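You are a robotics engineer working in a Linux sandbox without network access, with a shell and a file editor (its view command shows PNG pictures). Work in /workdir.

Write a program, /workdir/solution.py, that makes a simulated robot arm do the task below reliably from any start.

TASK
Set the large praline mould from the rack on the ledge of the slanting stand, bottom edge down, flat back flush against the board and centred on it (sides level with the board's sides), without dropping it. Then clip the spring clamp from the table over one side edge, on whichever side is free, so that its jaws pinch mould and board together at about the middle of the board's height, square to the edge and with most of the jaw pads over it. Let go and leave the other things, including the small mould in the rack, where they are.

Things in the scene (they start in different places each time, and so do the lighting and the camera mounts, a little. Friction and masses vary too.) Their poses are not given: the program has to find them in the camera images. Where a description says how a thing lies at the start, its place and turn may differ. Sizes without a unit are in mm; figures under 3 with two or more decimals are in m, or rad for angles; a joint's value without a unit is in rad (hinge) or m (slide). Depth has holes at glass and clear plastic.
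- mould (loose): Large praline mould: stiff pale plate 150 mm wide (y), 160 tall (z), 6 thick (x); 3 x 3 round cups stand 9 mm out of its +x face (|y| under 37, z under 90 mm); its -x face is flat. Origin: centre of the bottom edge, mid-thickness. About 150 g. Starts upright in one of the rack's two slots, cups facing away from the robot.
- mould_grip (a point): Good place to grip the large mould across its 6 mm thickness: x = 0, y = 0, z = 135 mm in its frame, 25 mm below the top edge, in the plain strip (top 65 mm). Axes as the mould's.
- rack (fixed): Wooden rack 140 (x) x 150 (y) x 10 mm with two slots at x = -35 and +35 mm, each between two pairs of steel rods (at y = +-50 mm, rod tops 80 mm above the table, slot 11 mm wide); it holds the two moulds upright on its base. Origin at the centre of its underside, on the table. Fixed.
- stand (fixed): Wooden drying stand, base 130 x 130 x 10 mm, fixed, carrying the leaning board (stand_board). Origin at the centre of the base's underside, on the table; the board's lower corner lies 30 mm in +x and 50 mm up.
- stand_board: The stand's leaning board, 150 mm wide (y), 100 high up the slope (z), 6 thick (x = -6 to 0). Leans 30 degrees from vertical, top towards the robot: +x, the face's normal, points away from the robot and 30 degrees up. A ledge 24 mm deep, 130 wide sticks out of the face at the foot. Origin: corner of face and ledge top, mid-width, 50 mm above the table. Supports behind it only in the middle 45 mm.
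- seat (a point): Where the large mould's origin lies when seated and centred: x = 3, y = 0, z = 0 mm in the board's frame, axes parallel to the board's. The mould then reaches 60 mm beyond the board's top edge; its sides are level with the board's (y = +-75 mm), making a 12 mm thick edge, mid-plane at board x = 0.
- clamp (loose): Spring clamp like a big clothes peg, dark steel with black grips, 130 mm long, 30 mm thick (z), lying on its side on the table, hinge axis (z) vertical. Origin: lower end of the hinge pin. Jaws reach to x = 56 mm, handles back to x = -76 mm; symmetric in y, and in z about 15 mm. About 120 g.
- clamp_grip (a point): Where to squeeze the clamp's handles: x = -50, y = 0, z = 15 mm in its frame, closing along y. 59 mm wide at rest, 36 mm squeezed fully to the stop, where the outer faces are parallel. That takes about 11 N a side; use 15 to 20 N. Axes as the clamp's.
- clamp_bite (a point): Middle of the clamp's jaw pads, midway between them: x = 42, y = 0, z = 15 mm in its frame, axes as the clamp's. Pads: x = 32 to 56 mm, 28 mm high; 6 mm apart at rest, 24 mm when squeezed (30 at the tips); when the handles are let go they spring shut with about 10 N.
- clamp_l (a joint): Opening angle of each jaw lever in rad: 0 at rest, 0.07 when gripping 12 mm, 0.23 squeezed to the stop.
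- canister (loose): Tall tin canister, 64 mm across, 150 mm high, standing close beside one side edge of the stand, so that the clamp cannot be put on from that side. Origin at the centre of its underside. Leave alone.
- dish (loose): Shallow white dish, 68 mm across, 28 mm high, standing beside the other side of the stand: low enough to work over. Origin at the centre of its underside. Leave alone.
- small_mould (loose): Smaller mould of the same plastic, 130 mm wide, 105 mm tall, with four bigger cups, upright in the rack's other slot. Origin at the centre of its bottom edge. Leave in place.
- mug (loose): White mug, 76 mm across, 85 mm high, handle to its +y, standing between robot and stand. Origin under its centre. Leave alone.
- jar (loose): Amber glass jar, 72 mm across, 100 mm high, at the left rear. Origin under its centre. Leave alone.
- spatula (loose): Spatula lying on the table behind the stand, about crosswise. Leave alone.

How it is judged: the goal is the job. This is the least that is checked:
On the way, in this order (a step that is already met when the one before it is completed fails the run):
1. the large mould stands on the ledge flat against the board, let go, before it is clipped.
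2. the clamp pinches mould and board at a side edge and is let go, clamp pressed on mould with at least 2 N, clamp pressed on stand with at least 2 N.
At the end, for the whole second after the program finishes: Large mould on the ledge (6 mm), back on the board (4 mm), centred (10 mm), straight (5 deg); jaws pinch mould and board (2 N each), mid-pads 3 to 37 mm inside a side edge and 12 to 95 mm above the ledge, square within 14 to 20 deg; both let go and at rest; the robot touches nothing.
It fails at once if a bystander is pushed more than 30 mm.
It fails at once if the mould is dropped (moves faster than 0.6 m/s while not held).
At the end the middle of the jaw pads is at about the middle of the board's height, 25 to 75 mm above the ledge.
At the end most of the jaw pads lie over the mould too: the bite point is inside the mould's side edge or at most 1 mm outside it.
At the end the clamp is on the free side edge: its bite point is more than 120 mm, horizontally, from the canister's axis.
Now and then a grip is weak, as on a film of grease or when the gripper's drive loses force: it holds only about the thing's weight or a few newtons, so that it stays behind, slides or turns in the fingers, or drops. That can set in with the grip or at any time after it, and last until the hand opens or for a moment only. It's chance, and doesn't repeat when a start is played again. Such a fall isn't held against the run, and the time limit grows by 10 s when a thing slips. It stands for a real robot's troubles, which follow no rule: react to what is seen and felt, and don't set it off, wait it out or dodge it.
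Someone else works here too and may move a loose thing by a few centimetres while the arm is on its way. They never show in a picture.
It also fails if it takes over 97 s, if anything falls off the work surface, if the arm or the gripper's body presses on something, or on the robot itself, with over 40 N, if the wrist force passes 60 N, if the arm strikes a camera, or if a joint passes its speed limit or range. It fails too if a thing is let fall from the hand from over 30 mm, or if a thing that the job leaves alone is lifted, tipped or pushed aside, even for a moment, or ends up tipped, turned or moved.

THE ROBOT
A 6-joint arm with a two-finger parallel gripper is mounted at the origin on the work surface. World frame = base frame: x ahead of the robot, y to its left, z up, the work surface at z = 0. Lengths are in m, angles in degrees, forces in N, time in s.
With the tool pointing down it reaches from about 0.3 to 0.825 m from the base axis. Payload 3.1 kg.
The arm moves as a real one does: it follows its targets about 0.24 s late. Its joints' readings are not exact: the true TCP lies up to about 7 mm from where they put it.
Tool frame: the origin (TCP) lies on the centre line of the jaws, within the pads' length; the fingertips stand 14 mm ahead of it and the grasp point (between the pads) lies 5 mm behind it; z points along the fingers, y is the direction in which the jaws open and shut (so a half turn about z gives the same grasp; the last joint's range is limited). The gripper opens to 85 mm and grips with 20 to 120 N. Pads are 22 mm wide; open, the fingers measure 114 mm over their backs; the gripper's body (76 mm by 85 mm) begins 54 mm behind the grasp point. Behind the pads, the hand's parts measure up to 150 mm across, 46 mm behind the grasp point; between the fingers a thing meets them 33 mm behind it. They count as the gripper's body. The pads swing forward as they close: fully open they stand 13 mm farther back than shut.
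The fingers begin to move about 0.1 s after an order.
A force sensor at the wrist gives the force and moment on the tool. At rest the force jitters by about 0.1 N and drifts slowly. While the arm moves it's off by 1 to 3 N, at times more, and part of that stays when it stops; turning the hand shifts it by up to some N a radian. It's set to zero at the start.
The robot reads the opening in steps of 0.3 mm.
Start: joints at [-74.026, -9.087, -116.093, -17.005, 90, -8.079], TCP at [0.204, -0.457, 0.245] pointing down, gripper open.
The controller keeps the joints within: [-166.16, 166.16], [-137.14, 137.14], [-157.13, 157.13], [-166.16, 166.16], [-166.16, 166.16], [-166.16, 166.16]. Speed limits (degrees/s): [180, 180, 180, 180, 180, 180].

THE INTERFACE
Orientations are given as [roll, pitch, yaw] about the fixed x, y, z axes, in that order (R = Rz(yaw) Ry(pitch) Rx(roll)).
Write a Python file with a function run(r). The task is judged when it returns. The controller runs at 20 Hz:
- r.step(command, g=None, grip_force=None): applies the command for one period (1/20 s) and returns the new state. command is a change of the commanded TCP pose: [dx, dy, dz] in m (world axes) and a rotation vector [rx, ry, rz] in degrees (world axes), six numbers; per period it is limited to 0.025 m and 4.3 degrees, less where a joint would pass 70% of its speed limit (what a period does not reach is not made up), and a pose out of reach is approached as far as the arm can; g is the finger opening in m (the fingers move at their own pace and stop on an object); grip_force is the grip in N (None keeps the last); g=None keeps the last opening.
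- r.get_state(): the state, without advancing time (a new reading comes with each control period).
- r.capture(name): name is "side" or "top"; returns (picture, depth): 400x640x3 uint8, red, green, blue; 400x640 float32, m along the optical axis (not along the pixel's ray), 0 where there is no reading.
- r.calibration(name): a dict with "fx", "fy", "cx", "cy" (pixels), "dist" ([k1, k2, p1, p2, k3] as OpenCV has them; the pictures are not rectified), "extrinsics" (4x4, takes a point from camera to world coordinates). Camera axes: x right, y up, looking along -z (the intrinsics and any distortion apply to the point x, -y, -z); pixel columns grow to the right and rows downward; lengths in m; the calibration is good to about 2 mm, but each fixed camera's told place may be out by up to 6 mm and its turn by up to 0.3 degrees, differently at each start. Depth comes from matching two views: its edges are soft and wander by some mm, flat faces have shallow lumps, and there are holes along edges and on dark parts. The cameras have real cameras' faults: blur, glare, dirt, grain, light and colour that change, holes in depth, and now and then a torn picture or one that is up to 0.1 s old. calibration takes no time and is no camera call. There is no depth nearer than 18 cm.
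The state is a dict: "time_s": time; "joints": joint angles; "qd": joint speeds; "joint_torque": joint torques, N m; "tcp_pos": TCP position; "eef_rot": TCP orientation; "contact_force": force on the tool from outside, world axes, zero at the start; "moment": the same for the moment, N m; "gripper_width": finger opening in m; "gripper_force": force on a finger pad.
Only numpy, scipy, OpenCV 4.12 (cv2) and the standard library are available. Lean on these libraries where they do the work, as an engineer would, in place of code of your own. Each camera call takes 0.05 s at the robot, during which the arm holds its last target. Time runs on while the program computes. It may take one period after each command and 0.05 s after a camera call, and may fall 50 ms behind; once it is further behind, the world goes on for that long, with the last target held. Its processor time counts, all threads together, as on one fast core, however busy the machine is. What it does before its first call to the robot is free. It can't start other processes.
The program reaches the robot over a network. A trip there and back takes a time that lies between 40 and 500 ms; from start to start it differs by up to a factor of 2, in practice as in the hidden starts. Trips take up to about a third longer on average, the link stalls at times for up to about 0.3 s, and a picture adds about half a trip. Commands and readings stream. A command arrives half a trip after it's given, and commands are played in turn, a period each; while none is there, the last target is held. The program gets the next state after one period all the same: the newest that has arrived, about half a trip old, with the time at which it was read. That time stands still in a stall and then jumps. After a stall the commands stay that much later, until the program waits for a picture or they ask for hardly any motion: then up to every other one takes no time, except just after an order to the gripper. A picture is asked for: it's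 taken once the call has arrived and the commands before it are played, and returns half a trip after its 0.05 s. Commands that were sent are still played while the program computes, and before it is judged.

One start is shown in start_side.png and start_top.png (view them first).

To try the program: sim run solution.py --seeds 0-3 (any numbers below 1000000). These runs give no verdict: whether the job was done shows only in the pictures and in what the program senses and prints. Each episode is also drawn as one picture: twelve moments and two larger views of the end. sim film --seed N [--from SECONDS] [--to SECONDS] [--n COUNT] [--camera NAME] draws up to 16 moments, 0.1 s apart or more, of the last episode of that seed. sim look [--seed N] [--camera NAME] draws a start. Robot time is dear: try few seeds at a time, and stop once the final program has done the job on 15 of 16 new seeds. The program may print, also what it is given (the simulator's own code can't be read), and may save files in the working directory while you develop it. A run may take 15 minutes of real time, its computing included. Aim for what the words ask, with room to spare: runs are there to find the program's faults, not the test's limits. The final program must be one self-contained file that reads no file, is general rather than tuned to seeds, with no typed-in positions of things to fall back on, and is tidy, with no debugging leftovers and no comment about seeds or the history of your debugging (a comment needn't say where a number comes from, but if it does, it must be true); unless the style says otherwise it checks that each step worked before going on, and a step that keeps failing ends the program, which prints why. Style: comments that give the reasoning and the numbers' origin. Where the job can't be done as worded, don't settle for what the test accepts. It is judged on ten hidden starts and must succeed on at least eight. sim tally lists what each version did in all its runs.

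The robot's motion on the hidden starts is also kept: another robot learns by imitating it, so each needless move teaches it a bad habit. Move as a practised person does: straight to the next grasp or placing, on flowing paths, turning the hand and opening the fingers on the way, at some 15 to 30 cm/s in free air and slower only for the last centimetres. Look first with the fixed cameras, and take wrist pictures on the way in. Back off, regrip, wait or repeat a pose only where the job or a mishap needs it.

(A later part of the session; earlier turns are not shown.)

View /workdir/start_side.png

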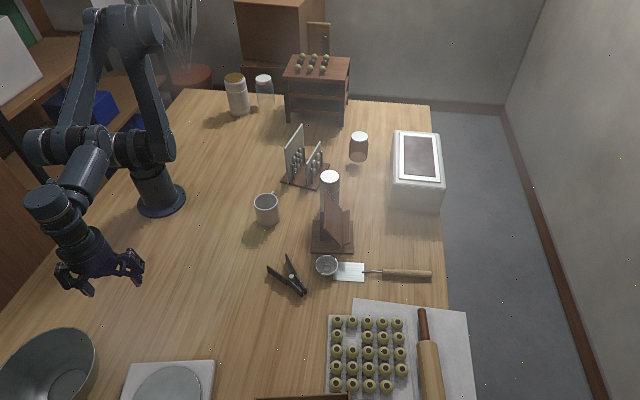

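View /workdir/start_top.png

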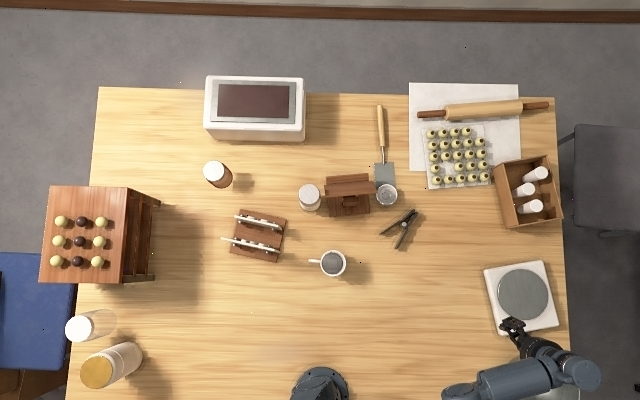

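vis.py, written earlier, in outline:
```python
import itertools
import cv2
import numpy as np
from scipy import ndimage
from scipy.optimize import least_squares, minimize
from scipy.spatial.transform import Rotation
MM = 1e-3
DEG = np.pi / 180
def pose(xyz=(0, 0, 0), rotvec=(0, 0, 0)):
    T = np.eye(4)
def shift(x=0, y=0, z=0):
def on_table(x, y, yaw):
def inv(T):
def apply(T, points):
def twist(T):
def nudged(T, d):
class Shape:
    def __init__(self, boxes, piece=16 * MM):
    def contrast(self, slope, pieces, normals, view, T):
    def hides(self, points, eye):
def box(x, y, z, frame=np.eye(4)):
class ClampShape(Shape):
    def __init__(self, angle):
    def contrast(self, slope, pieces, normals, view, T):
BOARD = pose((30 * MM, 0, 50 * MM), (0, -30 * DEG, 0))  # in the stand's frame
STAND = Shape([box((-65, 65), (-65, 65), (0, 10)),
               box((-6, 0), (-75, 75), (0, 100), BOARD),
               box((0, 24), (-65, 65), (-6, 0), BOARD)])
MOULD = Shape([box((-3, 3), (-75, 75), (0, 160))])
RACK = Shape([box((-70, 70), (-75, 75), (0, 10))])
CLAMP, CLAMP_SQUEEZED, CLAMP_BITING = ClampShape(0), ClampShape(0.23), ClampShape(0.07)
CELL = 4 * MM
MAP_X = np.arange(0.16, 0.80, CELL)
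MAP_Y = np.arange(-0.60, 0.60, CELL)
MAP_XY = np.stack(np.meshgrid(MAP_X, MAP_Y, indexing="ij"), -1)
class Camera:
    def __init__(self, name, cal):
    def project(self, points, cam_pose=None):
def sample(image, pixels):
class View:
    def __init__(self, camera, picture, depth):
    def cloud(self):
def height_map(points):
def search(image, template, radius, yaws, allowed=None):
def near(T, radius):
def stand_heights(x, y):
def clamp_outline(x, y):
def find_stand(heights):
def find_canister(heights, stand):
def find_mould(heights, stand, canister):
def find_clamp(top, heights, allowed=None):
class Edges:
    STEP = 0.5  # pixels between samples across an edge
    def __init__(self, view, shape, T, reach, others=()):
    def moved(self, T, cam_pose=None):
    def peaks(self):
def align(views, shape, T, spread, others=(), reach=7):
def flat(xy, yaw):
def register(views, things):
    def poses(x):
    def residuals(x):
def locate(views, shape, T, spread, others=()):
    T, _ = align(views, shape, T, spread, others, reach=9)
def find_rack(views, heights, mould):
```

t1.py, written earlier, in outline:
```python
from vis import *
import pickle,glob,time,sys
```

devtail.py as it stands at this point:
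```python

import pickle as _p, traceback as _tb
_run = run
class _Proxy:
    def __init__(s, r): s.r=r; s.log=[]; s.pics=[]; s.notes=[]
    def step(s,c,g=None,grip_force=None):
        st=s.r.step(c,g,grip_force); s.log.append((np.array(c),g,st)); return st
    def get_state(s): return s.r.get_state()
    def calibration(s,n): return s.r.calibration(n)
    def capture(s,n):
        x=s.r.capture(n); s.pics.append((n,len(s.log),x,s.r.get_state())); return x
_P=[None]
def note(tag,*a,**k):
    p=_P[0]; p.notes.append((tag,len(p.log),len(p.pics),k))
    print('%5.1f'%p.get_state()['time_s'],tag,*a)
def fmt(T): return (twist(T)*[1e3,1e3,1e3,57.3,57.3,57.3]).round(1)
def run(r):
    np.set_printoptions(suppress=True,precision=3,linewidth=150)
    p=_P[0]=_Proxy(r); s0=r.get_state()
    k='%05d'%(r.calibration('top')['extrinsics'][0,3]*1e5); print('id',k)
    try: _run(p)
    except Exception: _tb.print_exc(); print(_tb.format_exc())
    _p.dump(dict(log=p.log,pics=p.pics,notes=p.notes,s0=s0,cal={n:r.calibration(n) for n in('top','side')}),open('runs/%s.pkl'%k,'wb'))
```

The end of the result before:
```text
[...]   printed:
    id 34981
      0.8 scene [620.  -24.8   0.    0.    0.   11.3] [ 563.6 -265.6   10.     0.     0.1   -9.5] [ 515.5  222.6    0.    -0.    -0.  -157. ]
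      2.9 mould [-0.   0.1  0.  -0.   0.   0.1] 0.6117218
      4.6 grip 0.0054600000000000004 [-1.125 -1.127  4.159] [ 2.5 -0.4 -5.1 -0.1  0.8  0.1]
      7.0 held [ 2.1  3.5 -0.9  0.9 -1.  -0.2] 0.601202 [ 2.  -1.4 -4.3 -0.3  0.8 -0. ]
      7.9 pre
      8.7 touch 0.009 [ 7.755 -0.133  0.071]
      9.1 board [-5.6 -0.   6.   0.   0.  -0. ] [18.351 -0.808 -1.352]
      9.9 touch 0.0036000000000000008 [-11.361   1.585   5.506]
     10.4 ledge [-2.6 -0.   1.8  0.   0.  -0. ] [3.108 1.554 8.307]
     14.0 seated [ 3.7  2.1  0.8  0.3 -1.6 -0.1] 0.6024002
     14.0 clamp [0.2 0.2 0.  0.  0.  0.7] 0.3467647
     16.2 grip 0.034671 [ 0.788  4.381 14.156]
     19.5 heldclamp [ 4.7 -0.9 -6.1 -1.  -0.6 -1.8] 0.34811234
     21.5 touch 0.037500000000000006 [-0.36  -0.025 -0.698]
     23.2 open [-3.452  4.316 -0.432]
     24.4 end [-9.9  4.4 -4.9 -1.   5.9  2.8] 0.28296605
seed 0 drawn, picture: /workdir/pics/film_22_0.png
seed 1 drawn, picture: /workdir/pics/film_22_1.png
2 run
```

View /workdir/pics/film_22_0.png

```bash
cd /workdir; cat > show.py <<'E'
import vis,sys
from vis import *
from t1 import crop
import pickle
def load(k):
    d=pickle.load(open('runs/%s.pkl'%k,'rb'))
    sc=[n for n in d['notes'] if n[0]=='scene'][0][3]
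    cams={n:Camera(n,d['cal'][n]) for n in('top','side')}
    for c,T in zip(cams.values(),sc['cams']): c.pose=T
    return d,sc,cams
if __name__=='__main__':
  rows=[]
  for k in sys.argv[1:]:
    d,sc,cams=load(k); cols=[]
    for tag,nl,npic,kw in d['notes']:
        if 'shape' not in kw: continue
        sh=getattr(vis,kw['shape']); col=[]
        for n in ('top','side'):
            x=[p for p in d['pics'][:npic] if p[0]==n][-1][2]
            im=crop(View(cams[n],*x),x[0],[(sh,kw['T'])],apply(kw['T'],sh.mids.mean(0)),40,4); cv2.putText(im,k+tag,(3,15),0,.5,(0,0,255),1); col.append(im)
        cols.append(np.vstack(col))
    rows.append(np.hstack(cols))
  W=max(r.shape[1] for r in rows)
  cv2.imwrite('pics/s.png',np.vstack([np.pad(r,((0,0),(0,W-r.shape[1]),(0,0))) for r in rows]))
E
python3 show.py 36732 34981
cat > lg.py <<'E'
import pickle,sys,numpy as np
from scipy.spatial.transform import Rotation as R
np.set_printoptions(suppress=True,precision=1,linewidth=200,floatmode='fixed')
d=pickle.load(open('runs/%s.pkl'%sys.argv[1],'rb')); p=d['s0']['tcp_pos'].copy()
for i,(c,g,s) in enumerate(d['log']):
    p+=c[:3]
    if float(sys.argv[2])<=s['time_s']<=float(sys.argv[3]) and i%int((sys.argv+[1])[4])==0:
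        print('%.2f'%s['time_s'],'c',p*1e3,'e',(s['tcp_pos']-p)*1e3,'F',s['contact_force'],'M',s['moment']*100,'g %.0f %.1f %.1f'%((g or 0)*1e3,s['gripper_width']*1e3,s['gripper_force']),[n[0] for n in d['notes'] if n[1]==i+1] or '')
E
python3 lg.py 36732 0 26 3
```

View /workdir/pics/s.png

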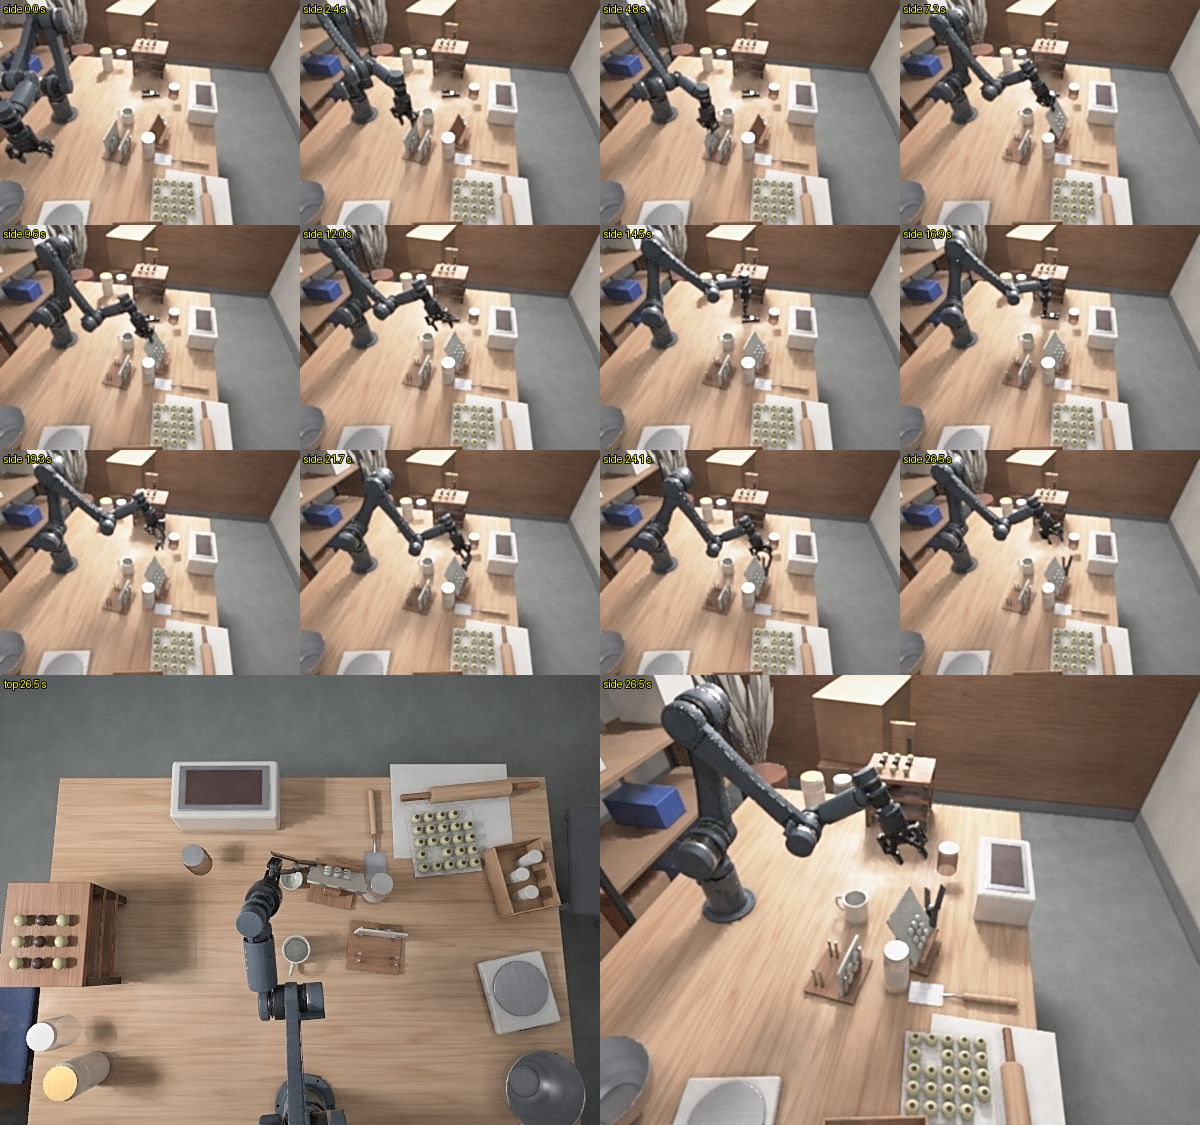

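```text
0.82 c [ 203.9 -454.6  240.8] e [-0.1 -0.2  0.2] F [-0.2 -0.2 -0.0] M [-1.0  1.1 -0.1] g 45 85.4 0.0 
0.97 c [ 207.5 -449.6  240.3] e [-3.6 -5.1  0.7] F [-0.1 -0.1 -0.1] M [-0.1  1.3 -0.7] g 45 85.4 0.0 
1.12 c [ 220.4 -432.0  238.6] e [-16.5 -22.8   2.4] F [-0.1 -0.1 -0.0] M [-0.6 -0.0 -0.6] g 45 66.3 0.0 
1.27 c [ 243.8 -399.7  235.4] e [-39.2 -54.9  10.4] F [-1.0 -1.0  0.9] M [-6.5  2.0 -0.5] g 45 45.6 0.0 
1.43 c [ 275.5 -356.1  231.1] e [-60.1 -83.8  13.6] F [-0.4 -1.2 -1.7] M [-4.2  4.5  0.4] g 45 45.0 0.0 
1.56 c [ 310.8 -307.4  226.2] e [ -77.4 -109.3   16.5] F [-1.2  0.2  0.5] M [-3.1  2.9  1.1] g 45 45.0 0.0 
1.70 c [ 344.3 -261.3  221.7] e [ -84.1 -120.8   18.1] F [ 0.2 -0.3 -0.2] M [-3.5  0.8 -0.4] g 45 45.0 0.0 
1.88 c [ 370.9 -224.7  218.0] e [ -69.7 -103.5   16.5] F [ 1.7 -0.8 -0.6] M [-0.6 -2.5  0.2] g 45 45.0 0.0 
2.03 c [ 387.3 -202.1  208.9] e [-52.9 -81.2  21.2] F [3.0 0.2 0.3] M [ 0.0 -2.7 -0.5] g 45 45.0 0.0 
2.17 c [ 393.6 -193.5  192.5] e [-30.2 -49.2  34.1] F [ 4.5  4.9 -0.1] M [ 42.8 -42.8   0.7] g 45 45.0 0.0 
2.77 c [ 394.1 -192.8  189.5] e [ 0.3 -2.1  7.1] F [ 2.1 -0.7 -0.7] M [-0.4 -4.9  0.6] g 45 45.0 0.0 
2.92 c [ 394.1 -192.8  177.0] e [ 0.2 -2.0 18.3] F [ 2.0 -0.9 -0.1] M [-1.3 -6.3  0.1] g 45 45.0 0.0 
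3.08 c [ 394.1 -192.8  152.7] e [ 0.3 -2.2 39.9] F [ 1.9 -0.3  0.9] M [-1.3 -6.3 -0.2] g 45 45.0 0.0 
3.21 c [ 394.1 -192.8  140.2] e [ 0.3 -2.2 41.6] F [ 1.3 -1.6  0.3] M [-2.6 -5.0  0.1] g 45 45.0 0.0 
3.38 c [ 394.1 -192.8  139.9] e [ 0.1 -2.1 22.2] F [ 1.2 -1.6 -0.8] M [-1.0 -6.8  0.9] g 45 45.0 0.0 
3.52 c [ 394.1 -192.8  139.9] e [-0.2 -1.9 10.3] F [ 2.1 -0.8 -0.9] M [-1.2 -5.9  0.9] g 0 45.0 0.0 
3.67 c [ 394.1 -192.8  139.9] e [-0.0 -2.0  6.5] F [ 1.6 -1.0 -0.4] M [-1.4 -4.9 -0.4] g 0 45.0 0.0 
3.82 c [ 394.1 -192.8  139.9] e [ 0.0 -2.0  5.2] F [ 2.0 -0.9 -0.2] M [-1.6 -6.2 -1.0] g 0 26.8 0.0 
3.97 c [ 394.1 -192.8  139.9] e [-0.6 -2.7  4.8] F [-8.0  3.5  5.5] M [138.5 187.0   2.4] g 0 5.7 33.2 
4.12 c [ 394.1 -192.8  139.9] e [-0.7 -2.8  4.8] F [-3.9  2.5  6.6] M [ 96.7 136.8   4.3] g 0 5.7 33.2 
4.28 c [ 394.1 -192.8  139.9] e [-0.7 -2.8  4.8] F [-3.8  2.5  6.7] M [ 94.3 134.4   3.6] g 0 5.7 33.2 
4.42 c [ 394.1 -192.8  139.9] e [-0.7 -2.8  4.8] F [-3.9  2.5  6.6] M [ 94.6 136.0   3.6] g 0 5.7 33.2 
4.57 c [ 394.1 -192.8  142.3] e [-0.7 -2.8  2.4] F [-3.8  2.5  6.6] M [ 95.3 135.7   3.3] g 0 5.7 33.2 
4.72 c [ 394.1 -192.8  167.8] e [ -0.7  -2.8 -23.1] F [-3.8  2.5  6.6] M [ 94.8 134.9   4.1] g 0 5.7 33.2 
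4.87 c [ 394.1 -192.8  220.0] e [ -1.8  -2.3 -75.1] F [ 3.3 -2.7 -0.3] M [-21.4 -42.7  -5.6] g 0 5.7 32.1 
5.02 c [ 394.0 -192.8  276.7] e [  -3.3   -1.4 -116.2] F [ 2.6 -2.0 -3.3] M [-3.0 -5.7 -0.4] g 0 5.7 31.9 
5.17 c [ 398.3 -188.5  311.4] e [  -5.0   -7.4 -107.2] F [ 1.3 -3.9 -3.9] M [-1.8 -6.3 -1.3] g 0 5.7 31.9 
5.31 c [ 419.8 -167.2  314.0] e [-24.8 -30.0 -64.6] F [ 2.3 -2.9 -2.6] M [-4.0 -5.9  0.7] g 0 5.7 31.9 
5.46 c [ 457.0 -130.2  305.7] e [-59.1 -65.0 -16.4] F [ 0.6 -1.3  0.2] M [-1.7 -1.0 -0.8] g 0 5.7 31.9 
5.62 c [496.9 -90.7 296.7] e [-80.5 -87.5  12.2] F [-0.2 -1.9  0.8] M [-11.1  11.4  -0.9] g 0 5.7 32.0 
5.78 c [528.0 -63.9 284.0] e [-78.5 -85.2  25.8] F [ 2.1 -3.2  0.1] M [ 0.6 13.5 -0.8] g 0 5.7 31.9 
5.92 c [560.2 -59.9 237.9] e [-74.9 -56.2  65.7] F [ 2.9 -2.0  0.6] M [ 4.1 26.5 -0.7] g 0 5.7 31.9 
6.07 c [577.3 -63.4 205.6] e [-56.2 -17.5  85.3] F [2.6 2.4 1.5] M [29.0 11.8 11.9] g 0 5.7 32.0 
6.21 c [577.8 -63.5 204.6] e [-28.0  -5.4  55.1] F [ 1.1 -1.3  0.5] M [14.4 35.0  3.0] g 0 5.7 31.9 
6.37 c [577.8 -63.5 204.6] e [-11.6  -1.0  17.5] F [ 1.3 -1.7 -2.3] M [11.8 50.1 -1.2] g 0 5.7 31.9 
6.92 c [577.8 -63.6 204.3] e [-0.4 -1.2  4.7] F [ 1.6 -1.0 -0.4] M [ 8.6 46.2 -0.8] g 0 5.7 31.9 
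7.08 c [577.9 -67.9 193.9] e [-0.2  2.9 15.1] F [ 1.8 -1.0 -0.6] M [ 9.3 46.0  0.0] g 0 5.7 31.9 
7.23 c [578.0 -75.1 176.4] e [ 0.1 10.0 31.4] F [ 1.7 -0.4 -0.3] M [10.0 45.8 -1.0] g 0 5.7 31.9 
7.38 c [578.1 -77.3 170.9] e [ 1.3  8.5 28.9] F [ 1.7 -0.6  0.1] M [10.7 44.2 -0.4] g 0 5.7 31.9 
7.53 c [578.1 -77.3 170.9] e [ 1.9  2.1 17.1] F [ 2.2 -0.7 -0.6] M [ 8.6 44.4 -1.7] g 0 5.7 31.9 
7.67 c [578.1 -77.3 170.9] e [ 0.9 -1.1  9.3] F [ 1.5 -1.1 -1.3] M [ 9.5 47.2 -0.2] g 0 5.7 31.9 ['pre']
7.83 c [576.5 -77.0 170.0] e [ 1.9 -2.6  7.0] F [ 2.0 -0.9 -0.5] M [10.6 45.3  0.5] g 0 5.7 31.9 
7.98 c [575.0 -76.7 169.1] e [ 2.9 -2.8  6.8] F [ 1.8 -1.3 -0.5] M [10.9 43.9 -0.7] g 0 5.7 31.9 
8.13 c [573.5 -76.3 168.2] e [ 3.4 -2.7  6.7] F [ 1.9 -1.2 -0.6] M [ 9.2 44.7 -0.7] g 0 5.7 31.9 
8.28 c [572.0 -76.0 167.3] e [ 3.5 -2.7  6.6] F [ 2.2 -1.1 -0.6] M [10.4 44.4 -0.6] g 0 5.7 31.9 
8.41 c [570.4 -75.7 166.4] e [ 3.7 -2.6  6.6] F [ 1.9 -1.3 -0.3] M [11.3 45.3 -0.1] g 0 5.7 31.9 
8.52 c [569.9 -75.6 166.1] e [ 3.3 -2.5  6.4] F [ 3.6 -1.4 -0.5] M [-5.4 -4.0 10.6] g 0 5.7 31.8 
8.72 c [569.9 -75.6 166.1] e [ 2.0 -2.3  6.2] F [10.3 -3.5  0.6] M [ -46.1 -123.2   47.8] g 0 5.7 34.1 
8.88 c [569.9 -75.6 166.1] e [ 1.6 -2.3  6.3] F [12.8 -3.7  0.2] M [ -50.3 -177.5   56.9] g 0 5.7 35.0 
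9.03 c [570.0 -75.6 166.2] e [ 1.4 -2.2  6.3] F [13.8 -3.8  0.6] M [ -54.0 -195.5   59.1] g 0 5.7 35.2 
9.18 c [571.2 -75.8 166.9] e [ 0.2 -1.9  5.6] F [13.9 -3.8  0.5] M [ -54.1 -200.1   57.5] g 0 5.7 35.2 
9.32 c [572.4 -76.1 167.6] e [-1.1 -1.7  4.9] F [14.0 -3.8  0.4] M [ -53.6 -198.7   57.7] g 0 5.7 35.2 
9.45 c [573.1 -76.2 166.6] e [-1.7 -1.5  5.9] F [14.0 -3.8  0.4] M [ -54.2 -199.0   58.7] g 0 5.7 35.2 
9.62 c [573.9 -76.4 165.0] e [-2.6 -1.3  7.5] F [14.1 -3.8  0.5] M [ -54.0 -200.6   58.9] g 0 5.7 35.2 
9.78 c [574.8 -76.6 163.5] e [-3.0 -1.1  9.0] F [ 8.3 -2.4  3.4] M [ -47.9 -119.0   43.5] g 0 5.7 34.5 ['touch']
9.93 c [574.8 -76.6 163.5] e [-2.1 -1.2  7.8] F [ 5.8 -1.1  5.8] M [-48.7 -98.9  38.0] g 0 5.7 34.1 
10.08 c [574.8 -76.6 163.5] e [-1.1 -1.7  5.9] F [ 6.7 -1.4  6.7] M [ -63.6 -115.6   37.4] g 0 5.7 34.8 
10.22 c [574.8 -76.6 163.5] e [-0.8 -1.9  5.3] F [ 6.4 -1.5  6.6] M [ -62.4 -113.4   35.7] g 0 5.7 34.8 
10.38 c [574.8 -76.6 163.5] e [-0.6 -2.0  5.0] F [ 6.6 -1.7  6.6] M [ -62.5 -111.6   36.1] g 40 5.7 34.8 
10.53 c [574.8 -76.6 163.5] e [-1.3 -1.8  3.1] F [ 1.6 -1.4 -0.9] M [ 7.0 37.6 -1.2] g 40 11.5 0.0 
10.68 c [574.8 -76.6 163.5] e [-1.0 -1.6  3.2] F [ 2.3 -1.2  2.0] M [ 4.8 23.7 -0.6] g 40 35.2 0.0 
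10.82 c [574.8 -76.6 163.5] e [-1.1 -1.8  3.1] F [ 1.8 -1.5  1.3] M [ 5.0 25.0 -0.9] g 40 40.1 0.0 
10.98 c [571.3 -75.8 169.8] e [ 2.9 -2.8 -2.6] F [ 2.2 -1.2  1.1] M [ 4.9 26.0 -1.1] g 40 40.1 0.0 
11.13 c [550.4 -70.9 207.6] e [ 24.1  -7.7 -40.1] F [ 1.9 -1.3  0.9] M [ 6.1 26.3 -2.1] g 40 40.1 0.0 
11.28 c [541.0 -68.5 224.3] e [ 30.5 -10.8 -47.7] F [ 2.1 -1.1  1.3] M [ 6.4 24.5 -1.6] g 85 40.1 0.0 
11.43 c [540.7 -66.5 224.5] e [ 18.0 -13.7 -20.5] F [ 1.7 -3.4 -0.9] M [ 4.0 25.2 -2.6] g 85 43.7 0.0 
11.58 c [539.5 -60.3 224.9] e [  9.1 -16.2  -1.8] F [ 1.3 -0.8  1.2] M [ 5.0 25.7 -1.2] g 85 66.6 0.0 
11.72 c [537.5 -48.8 225.7] e [  6.4 -25.4   1.7] F [ 1.7 -2.1  1.5] M [ 4.4 27.7 -1.7] g 85 84.1 0.0 
11.88 c [534.3 -31.4 226.9] e [  6.0 -35.7   1.8] F [ 1.5 -2.2  0.2] M [ 3.0 25.7 -1.8] g 85 84.9 0.0 
12.03 c [530.1  -8.2 228.6] e [  7.9 -46.2   1.3] F [ 1.3 -2.1  0.0] M [ 3.3 26.7 -1.5] g 85 84.9 0.0 
12.17 c [525.0  20.2 230.6] e [ 10.6 -59.9   0.5] F [ 1.6 -1.3 -0.3] M [ 2.6 26.6 -1.0] g 85 84.9 0.0 
12.33 c [519.1  52.5 232.9] e [ 11.7 -68.4  -1.3] F [ 1.5 -0.0  1.6] M [ 0.4 23.3 -2.3] g 85 84.9 0.0 
12.48 c [512.8  87.6 235.4] e [ 11.4 -76.6  -5.6] F [-0.8  1.2  0.7] M [ 0.5 25.6 -1.1] g 85 84.9 0.0 
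12.62 c [506.2 123.7 237.9] e [ 13.0 -83.9  -6.2] F [-0.3  0.1  0.8] M [-2.1 24.6 -0.8] g 85 84.9 0.0 
12.78 c [499.8 159.3 240.5] e [ 13.4 -84.0  -6.3] F [-2.5  0.3  0.5] M [-2.9 23.5  0.3] g 85 84.9 0.0 
12.91 c [493.7 192.7 242.5] e [ 14.4 -88.0  -6.3] F [-1.0 -0.4 -1.0] M [-2.9 22.3  0.3] g 85 84.9 0.0 
13.07 c [488.3 222.5 227.5] e [ 12.7 -78.0  14.1] F [-0.4  0.3  0.6] M [-3.7 20.2  1.5] g 85 84.9 0.0 
13.23 c [483.8 247.5 182.2] e [ 10.9 -67.8  61.1] F [-2.4 -0.1 -0.3] M [-5.3 20.0  1.8] g 85 84.9 0.0 
13.37 c [480.3 266.9 126.3] e [  9.7 -59.9 106.3] F [-2.5 -0.0 -0.2] M [-5.8 19.0  3.0] g 85 84.9 0.0 
13.53 c [477.8 280.4  89.2] e [  6.3 -42.4 104.0] F [-4.5  1.4 -1.3] M [-6.6 17.4  3.6] g 85 84.9 0.0 
13.68 c [476.4 288.2  81.6] e [  4.5 -25.9  67.5] F [-2.7 -0.6 -0.6] M [-3.3 19.8  3.8] g 85 84.9 0.0 ['seated', 'clamp']
14.23 c [475.8 291.5  78.4] e [-1.1 -4.8  8.6] F [-4.3 -1.8 -0.1] M [-7.3 15.8  4.3] g 85 84.9 0.0 
14.38 c [475.7 292.0  62.8] e [ 0.2 -4.7 23.4] F [-4.0 -2.4  0.2] M [-7.0 14.8  3.6] g 85 84.9 0.0 
14.53 c [475.7 292.0  40.9] e [ 0.3 -3.1 41.5] F [-3.9 -1.6  0.8] M [-5.8 15.1  3.6] g 85 84.9 0.0 
14.68 c [475.7 292.0  25.3] e [ 2.0 -1.4 46.2] F [-4.2 -1.8  0.2] M [-6.1 14.7  3.3] g 85 84.9 0.0 
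14.82 c [475.7 292.0  21.9] e [ 3.6 -0.4 32.9] F [-5.3 -1.4  0.1] M [-6.0 16.3  4.3] g 85 84.9 0.0 
14.97 c [475.7 292.0  21.9] e [ 2.9 -0.7 17.1] F [-4.6 -1.4 -0.3] M [-5.4 14.8  3.2] g 85 84.9 0.0 
15.13 c [475.7 292.0  21.9] e [ 1.3 -1.2  8.7] F [-5.0 -1.6 -0.3] M [-6.3 16.3  3.7] g 0 84.9 0.0 
15.27 c [475.7 292.0  21.9] e [ 0.8 -1.6  6.3] F [-4.0 -1.9 -0.2] M [-6.9 15.1  3.4] g 0 82.7 0.0 
15.43 c [475.7 292.0  21.9] e [ 0.4 -1.4  5.4] F [-7.4 -3.6  9.5] M [-26.7  86.0   5.0] g 0 59.8 9.9 
15.56 c [475.7 292.0  21.9] e [ 1.7 -0.4  7.4] F [-8.4 -4.5 18.3] M [ 1.8 93.7 14.2] g 0 41.0 16.7 
15.73 c [475.7 292.0  21.9] e [1.7 0.8 7.9] F [-5.3  3.0 14.8] M [108.4  31.2  24.4] g 0 34.7 22.4 
15.88 c [475.7 292.0  21.9] e [1.7 0.8 8.0] F [-5.1  2.7 14.4] M [101.6  24.6  24.1] g 0 34.7 22.4 
16.03 c [475.7 292.0  21.9] e [1.7 0.8 8.0] F [-5.3  2.7 14.5] M [101.0  25.2  25.1] g 0 34.7 22.4 
16.18 c [475.7 292.0  21.9] e [1.7 0.8 7.9] F [-5.5  2.7 14.6] M [103.8  27.7  24.2] g 0 34.7 22.4 
16.32 c [475.7 292.0  23.8] e [1.7 0.8 6.0] F [-5.5  2.8 14.5] M [103.1  27.5  24.2] g 0 34.7 22.4 
16.46 c [475.7 292.0  45.4] e [  1.7   0.8 -15.6] F [-5.5  2.7 14.6] M [103.7  28.8  24.9] g 0 34.7 22.4 
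16.63 c [475.7 292.0  92.7] e [  1.4  -0.1 -62.8] F [-0.8  1.1  5.9] M [ 58.6 -51.7   6.9] g 0 34.7 21.0 
16.78 c [475.7 292.0 151.0] e [  -2.0   -2.9 -113.2] F [-4.3 -1.2 -1.9] M [-4.2 17.9  3.5] g 0 34.7 20.1 
16.93 c [475.9 291.7 198.3] e [  -3.6   -3.6 -129.7] F [-2.8 -3.2 -2.9] M [-7.3 22.9  4.3] g 0 34.7 20.1 
17.08 c [476.9 290.3 220.0] e [  -1.9   -0.9 -101.8] F [-3.6 -3.3  0.7] M [-6.6 19.2  3.9] g 0 34.7 20.1 
17.20 c [479.3 286.7 222.1] e [ -3.2   3.2 -64.8] F [-3.3 -2.9 -1.4] M [-7.2 18.5  2.7] g 0 34.7 20.1 
17.38 c [483.5 280.5 222.4] e [ -7.7   9.2 -22.3] F [-4.4 -2.4 -1.4] M [-7.6 19.4  3.7] g 0 34.7 20.1 
17.50 c [489.5 271.6 222.8] e [-14.1  16.9 -10.7] F [-4.8  0.2 -1.3] M [ 5.2 28.5  4.0] g 0 34.7 20.1 
17.67 c [497.2 260.2 223.3] e [-17.2  22.5  -1.3] F [-5.3 -0.8 -2.4] M [-8.3 27.1  4.1] g 0 34.7 20.1 
17.83 c [506.4 246.5 223.9] e [-19.1  28.3   3.3] F [-3.4 -0.7 -1.0] M [-6.2 23.5  3.5] g 0 34.7 20.1 
17.98 c [516.7 231.2 224.5] e [-22.5  33.6   3.3] F [-5.3  0.5 -1.2] M [-5.0 25.0  2.5] g 0 34.7 20.1 
18.12 c [527.7 215.0 225.3] e [-26.0  39.1   3.2] F [-3.3 -0.2 -1.8] M [-4.2 27.1  3.6] g 0 34.7 20.1 
18.27 c [538.8 198.4 226.0] e [-27.6  42.0   3.0] F [-2.7 -0.9 -2.0] M [-4.9 29.1  1.0] g 0 34.7 20.1 
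18.38 c [549.7 182.4 226.7] e [-31.0  47.4   4.4] F [-0.9  0.6  0.4] M [-2.3 30.9  2.1] g 0 34.7 20.1 
18.57 c [559.6 167.6 227.3] e [-26.8  41.8   7.1] F [-2.3  0.9 -0.1] M [-1.7 34.2  1.1] g 0 34.7 20.1 
18.73 c [568.4 154.6 227.9] e [-23.4  36.8   7.4] F [-0.5 -0.0  0.0] M [ 1.3 35.9  0.8] g 0 34.7 20.1 
18.87 c [580.6 142.9 219.4] e [-26.5  34.9  16.6] F [-0.8  2.0 -1.9] M [ 1.3 36.9 -1.0] g 0 34.7 20.1 
19.02 c [607.9 130.1 180.9] e [-43.8  32.8  55.7] F [-0.3 -0.8 -0.7] M [ 4.6 37.4 -1.5] g 0 34.7 20.1 
19.18 c [639.7 118.7 131.1] e [-64.6  31.0  97.9] F [-1.1 -0.8  2.2] M [ 6.0 39.1 -1.1] g 0 34.7 20.1 
19.32 c [658.0 112.3 102.2] e [-63.3  25.9 102.7] F [ 1.1 -1.9 -0.1] M [ 8.2 36.0 -1.2] g 0 34.7 20.1 
19.46 c [660.3 111.0  99.2] e [-40.7  16.6  70.7] F [ 0.5 -0.5 -0.9] M [10.5 34.0  0.0] g 0 34.7 20.1 
19.63 c [660.3 110.9  99.2] e [-14.8   3.4  28.3] F [ 1.5  0.3 -1.2] M [14.1 37.0  0.3] g 0 34.7 20.1 
20.16 c [660.3 110.9  99.2] e [ 0.2 -4.7  5.3] F [ 2.0 -1.4  0.1] M [13.1 35.3 -1.1] g 0 34.7 20.1 ['heldclamp']
20.32 c [656.3 108.4  99.6] e [ 4.1 -0.9  4.4] F [ 2.1 -1.1 -0.2] M [12.3 37.4 -1.1] g 0 34.7 20.1 
20.48 c [647.3 102.8 100.4] e [13.1  5.6  3.7] F [ 1.8 -1.1 -0.0] M [13.2 36.2 -0.5] g 0 34.7 20.1 
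20.62 c [645.5 100.7 100.6] e [12.2  7.3  2.4] F [ 2.5 -1.7 -1.1] M [14.4 37.8 -0.6] g 0 34.7 20.1 
20.75 c [644.7  97.0 100.6] e [6.6 9.4 1.7] F [ 1.1 -1.1 -0.7] M [13.2 36.6 -1.2] g 0 34.7 20.1 
20.93 c [643.9  93.4 100.6] e [3.0 8.4 3.5] F [ 1.4 -1.4 -0.7] M [14.5 37.4 -0.5] g 0 34.7 20.1 
21.07 c [643.1  89.7 100.6] e [2.2 6.8 4.3] F [ 2.5 -1.4 -0.1] M [12.6 38.0 -0.9] g 0 34.7 20.1 
21.22 c [642.3  86.0 100.6] e [2.0 6.7 4.5] F [ 2.6 -1.4  0.3] M [13.3 35.9 -0.7] g 0 34.7 20.1 
21.38 c [641.5  82.4 100.6] e [1.9 6.3 4.5] F [ 1.7 -0.8 -0.1] M [13.3 37.6 -0.9] g 0 34.7 20.1 
21.51 c [640.7  78.7 100.6] e [2.0 7.0 4.5] F [ 1.7 -0.8 -0.5] M [13.3 37.2 -0.1] g 0 34.7 20.1 
21.68 c [639.9  75.0 100.6] e [1.9 6.7 4.5] F [ 1.8 -0.8 -0.1] M [12.5 35.7 -1.6] g 0 34.7 20.1 
21.82 c [639.1  71.4 100.6] e [1.9 6.8 4.5] F [ 2.7 -1.0 -0.2] M [13.8 35.9 -0.3] g 0 34.7 20.1 
21.97 c [638.3  67.7 100.6] e [1.9 7.0 4.5] F [ 1.7 -0.7  0.2] M [13.2 38.4 -1.1] g 0 34.7 20.1 
22.12 c [637.5  64.0 100.6] e [1.9 6.8 4.5] F [ 1.9 -1.4  0.1] M [12.8 36.7  0.5] g 0 34.7 20.1 ['touch']
22.15 c [637.5  64.0 100.6] e [1.7 6.2 4.5] F [ 2.0 -1.0 -0.5] M [13.0 37.1 -0.2] g 0 34.7 20.1 
22.43 c [637.5  64.0 100.6] e [ 0.4 -0.2  4.5] F [ 2.0 -0.7 -0.0] M [12.1 37.0  0.2] g 0 34.7 20.1 
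22.57 c [637.5  64.0 100.6] e [ 0.1 -1.3  4.5] F [ 1.8 -0.9  0.1] M [12.7 36.4 -0.9] g 36 34.7 20.1 
22.73 c [637.5  64.0 100.6] e [-0.0 -1.7  4.5] F [ 1.9 -1.0  0.0] M [12.7 36.5 -1.5] g 44 34.7 20.1 
22.88 c [637.5  64.0 100.6] e [-0.0 -1.9  4.5] F [ 1.9 -0.6  0.1] M [13.5 37.1 -0.0] g 52 40.7 8.8 
23.03 c [637.5  64.0 100.6] e [ 0.1 -2.1  4.6] F [ 2.9 -1.7  1.1] M [-12.9   5.6   3.9] g 59 48.6 7.3 
23.18 c [637.5  64.0 100.6] e [ 0.2 -3.3  4.6] F [ 1.7 -1.5  0.6] M [ 3.6 28.0 -2.8] g 67 56.2 0.0 
23.32 c [637.5  64.0 100.6] e [ 0.2 -2.8  4.9] F [ 1.9 -1.0  1.4] M [ 3.4 24.8 -0.7] g 75 63.9 0.0 
23.48 c [637.5  64.0 100.6] e [ 0.2 -2.7  4.9] F [ 1.9 -0.9  1.1] M [ 6.9 26.0 -0.2] g 75 72.1 0.0 
23.63 c [637.5  64.0 100.6] e [ 0.2 -2.7  4.9] F [ 2.1 -1.0  1.1] M [ 5.6 25.8 -0.6] g 75 75.1 0.0 
23.77 c [637.5  64.0 100.6] e [ 0.2 -2.7  4.9] F [ 2.0 -1.0  1.3] M [ 4.4 25.8 -0.4] g 75 75.1 0.0 
23.92 c [634.9  64.6 105.2] e [ 2.8 -3.3  0.2] F [ 2.0 -1.2  1.0] M [ 6.1 25.7 -0.0] g 75 75.1 0.0 
24.06 c [613.1  69.6 143.6] e [ 24.6  -8.3 -38.2] F [ 1.9 -1.0  0.9] M [ 5.3 25.7 -0.3] g 75 75.1 0.0 
24.06 c [586.3  75.7 190.9] e [ 51.4 -14.4 -85.5] F [ 1.9 -1.0  0.9] M [ 5.3 25.7 -0.3] g 75 75.1 0.0 
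24.38 c [578.7  77.5 204.3] e [ 49.6 -15.6 -77.8] F [ 1.5 -0.6  1.6] M [ 2.9 25.3 -0.8] g 75 75.1 0.0 
24.50 c [578.7  77.5 204.3] e [ 43.2 -14.3 -71.6] F [ 2.4 -2.7 -0.9] M [ 3.9 30.0 -2.7] g 75 75.1 0.0 
24.68 c [578.7  77.5 204.3] e [ 24.9  -8.8 -33.8] F [ 1.0 -0.5  2.2] M [ 6.1 26.1 -0.9] g 75 75.1 0.0 ['end']
```

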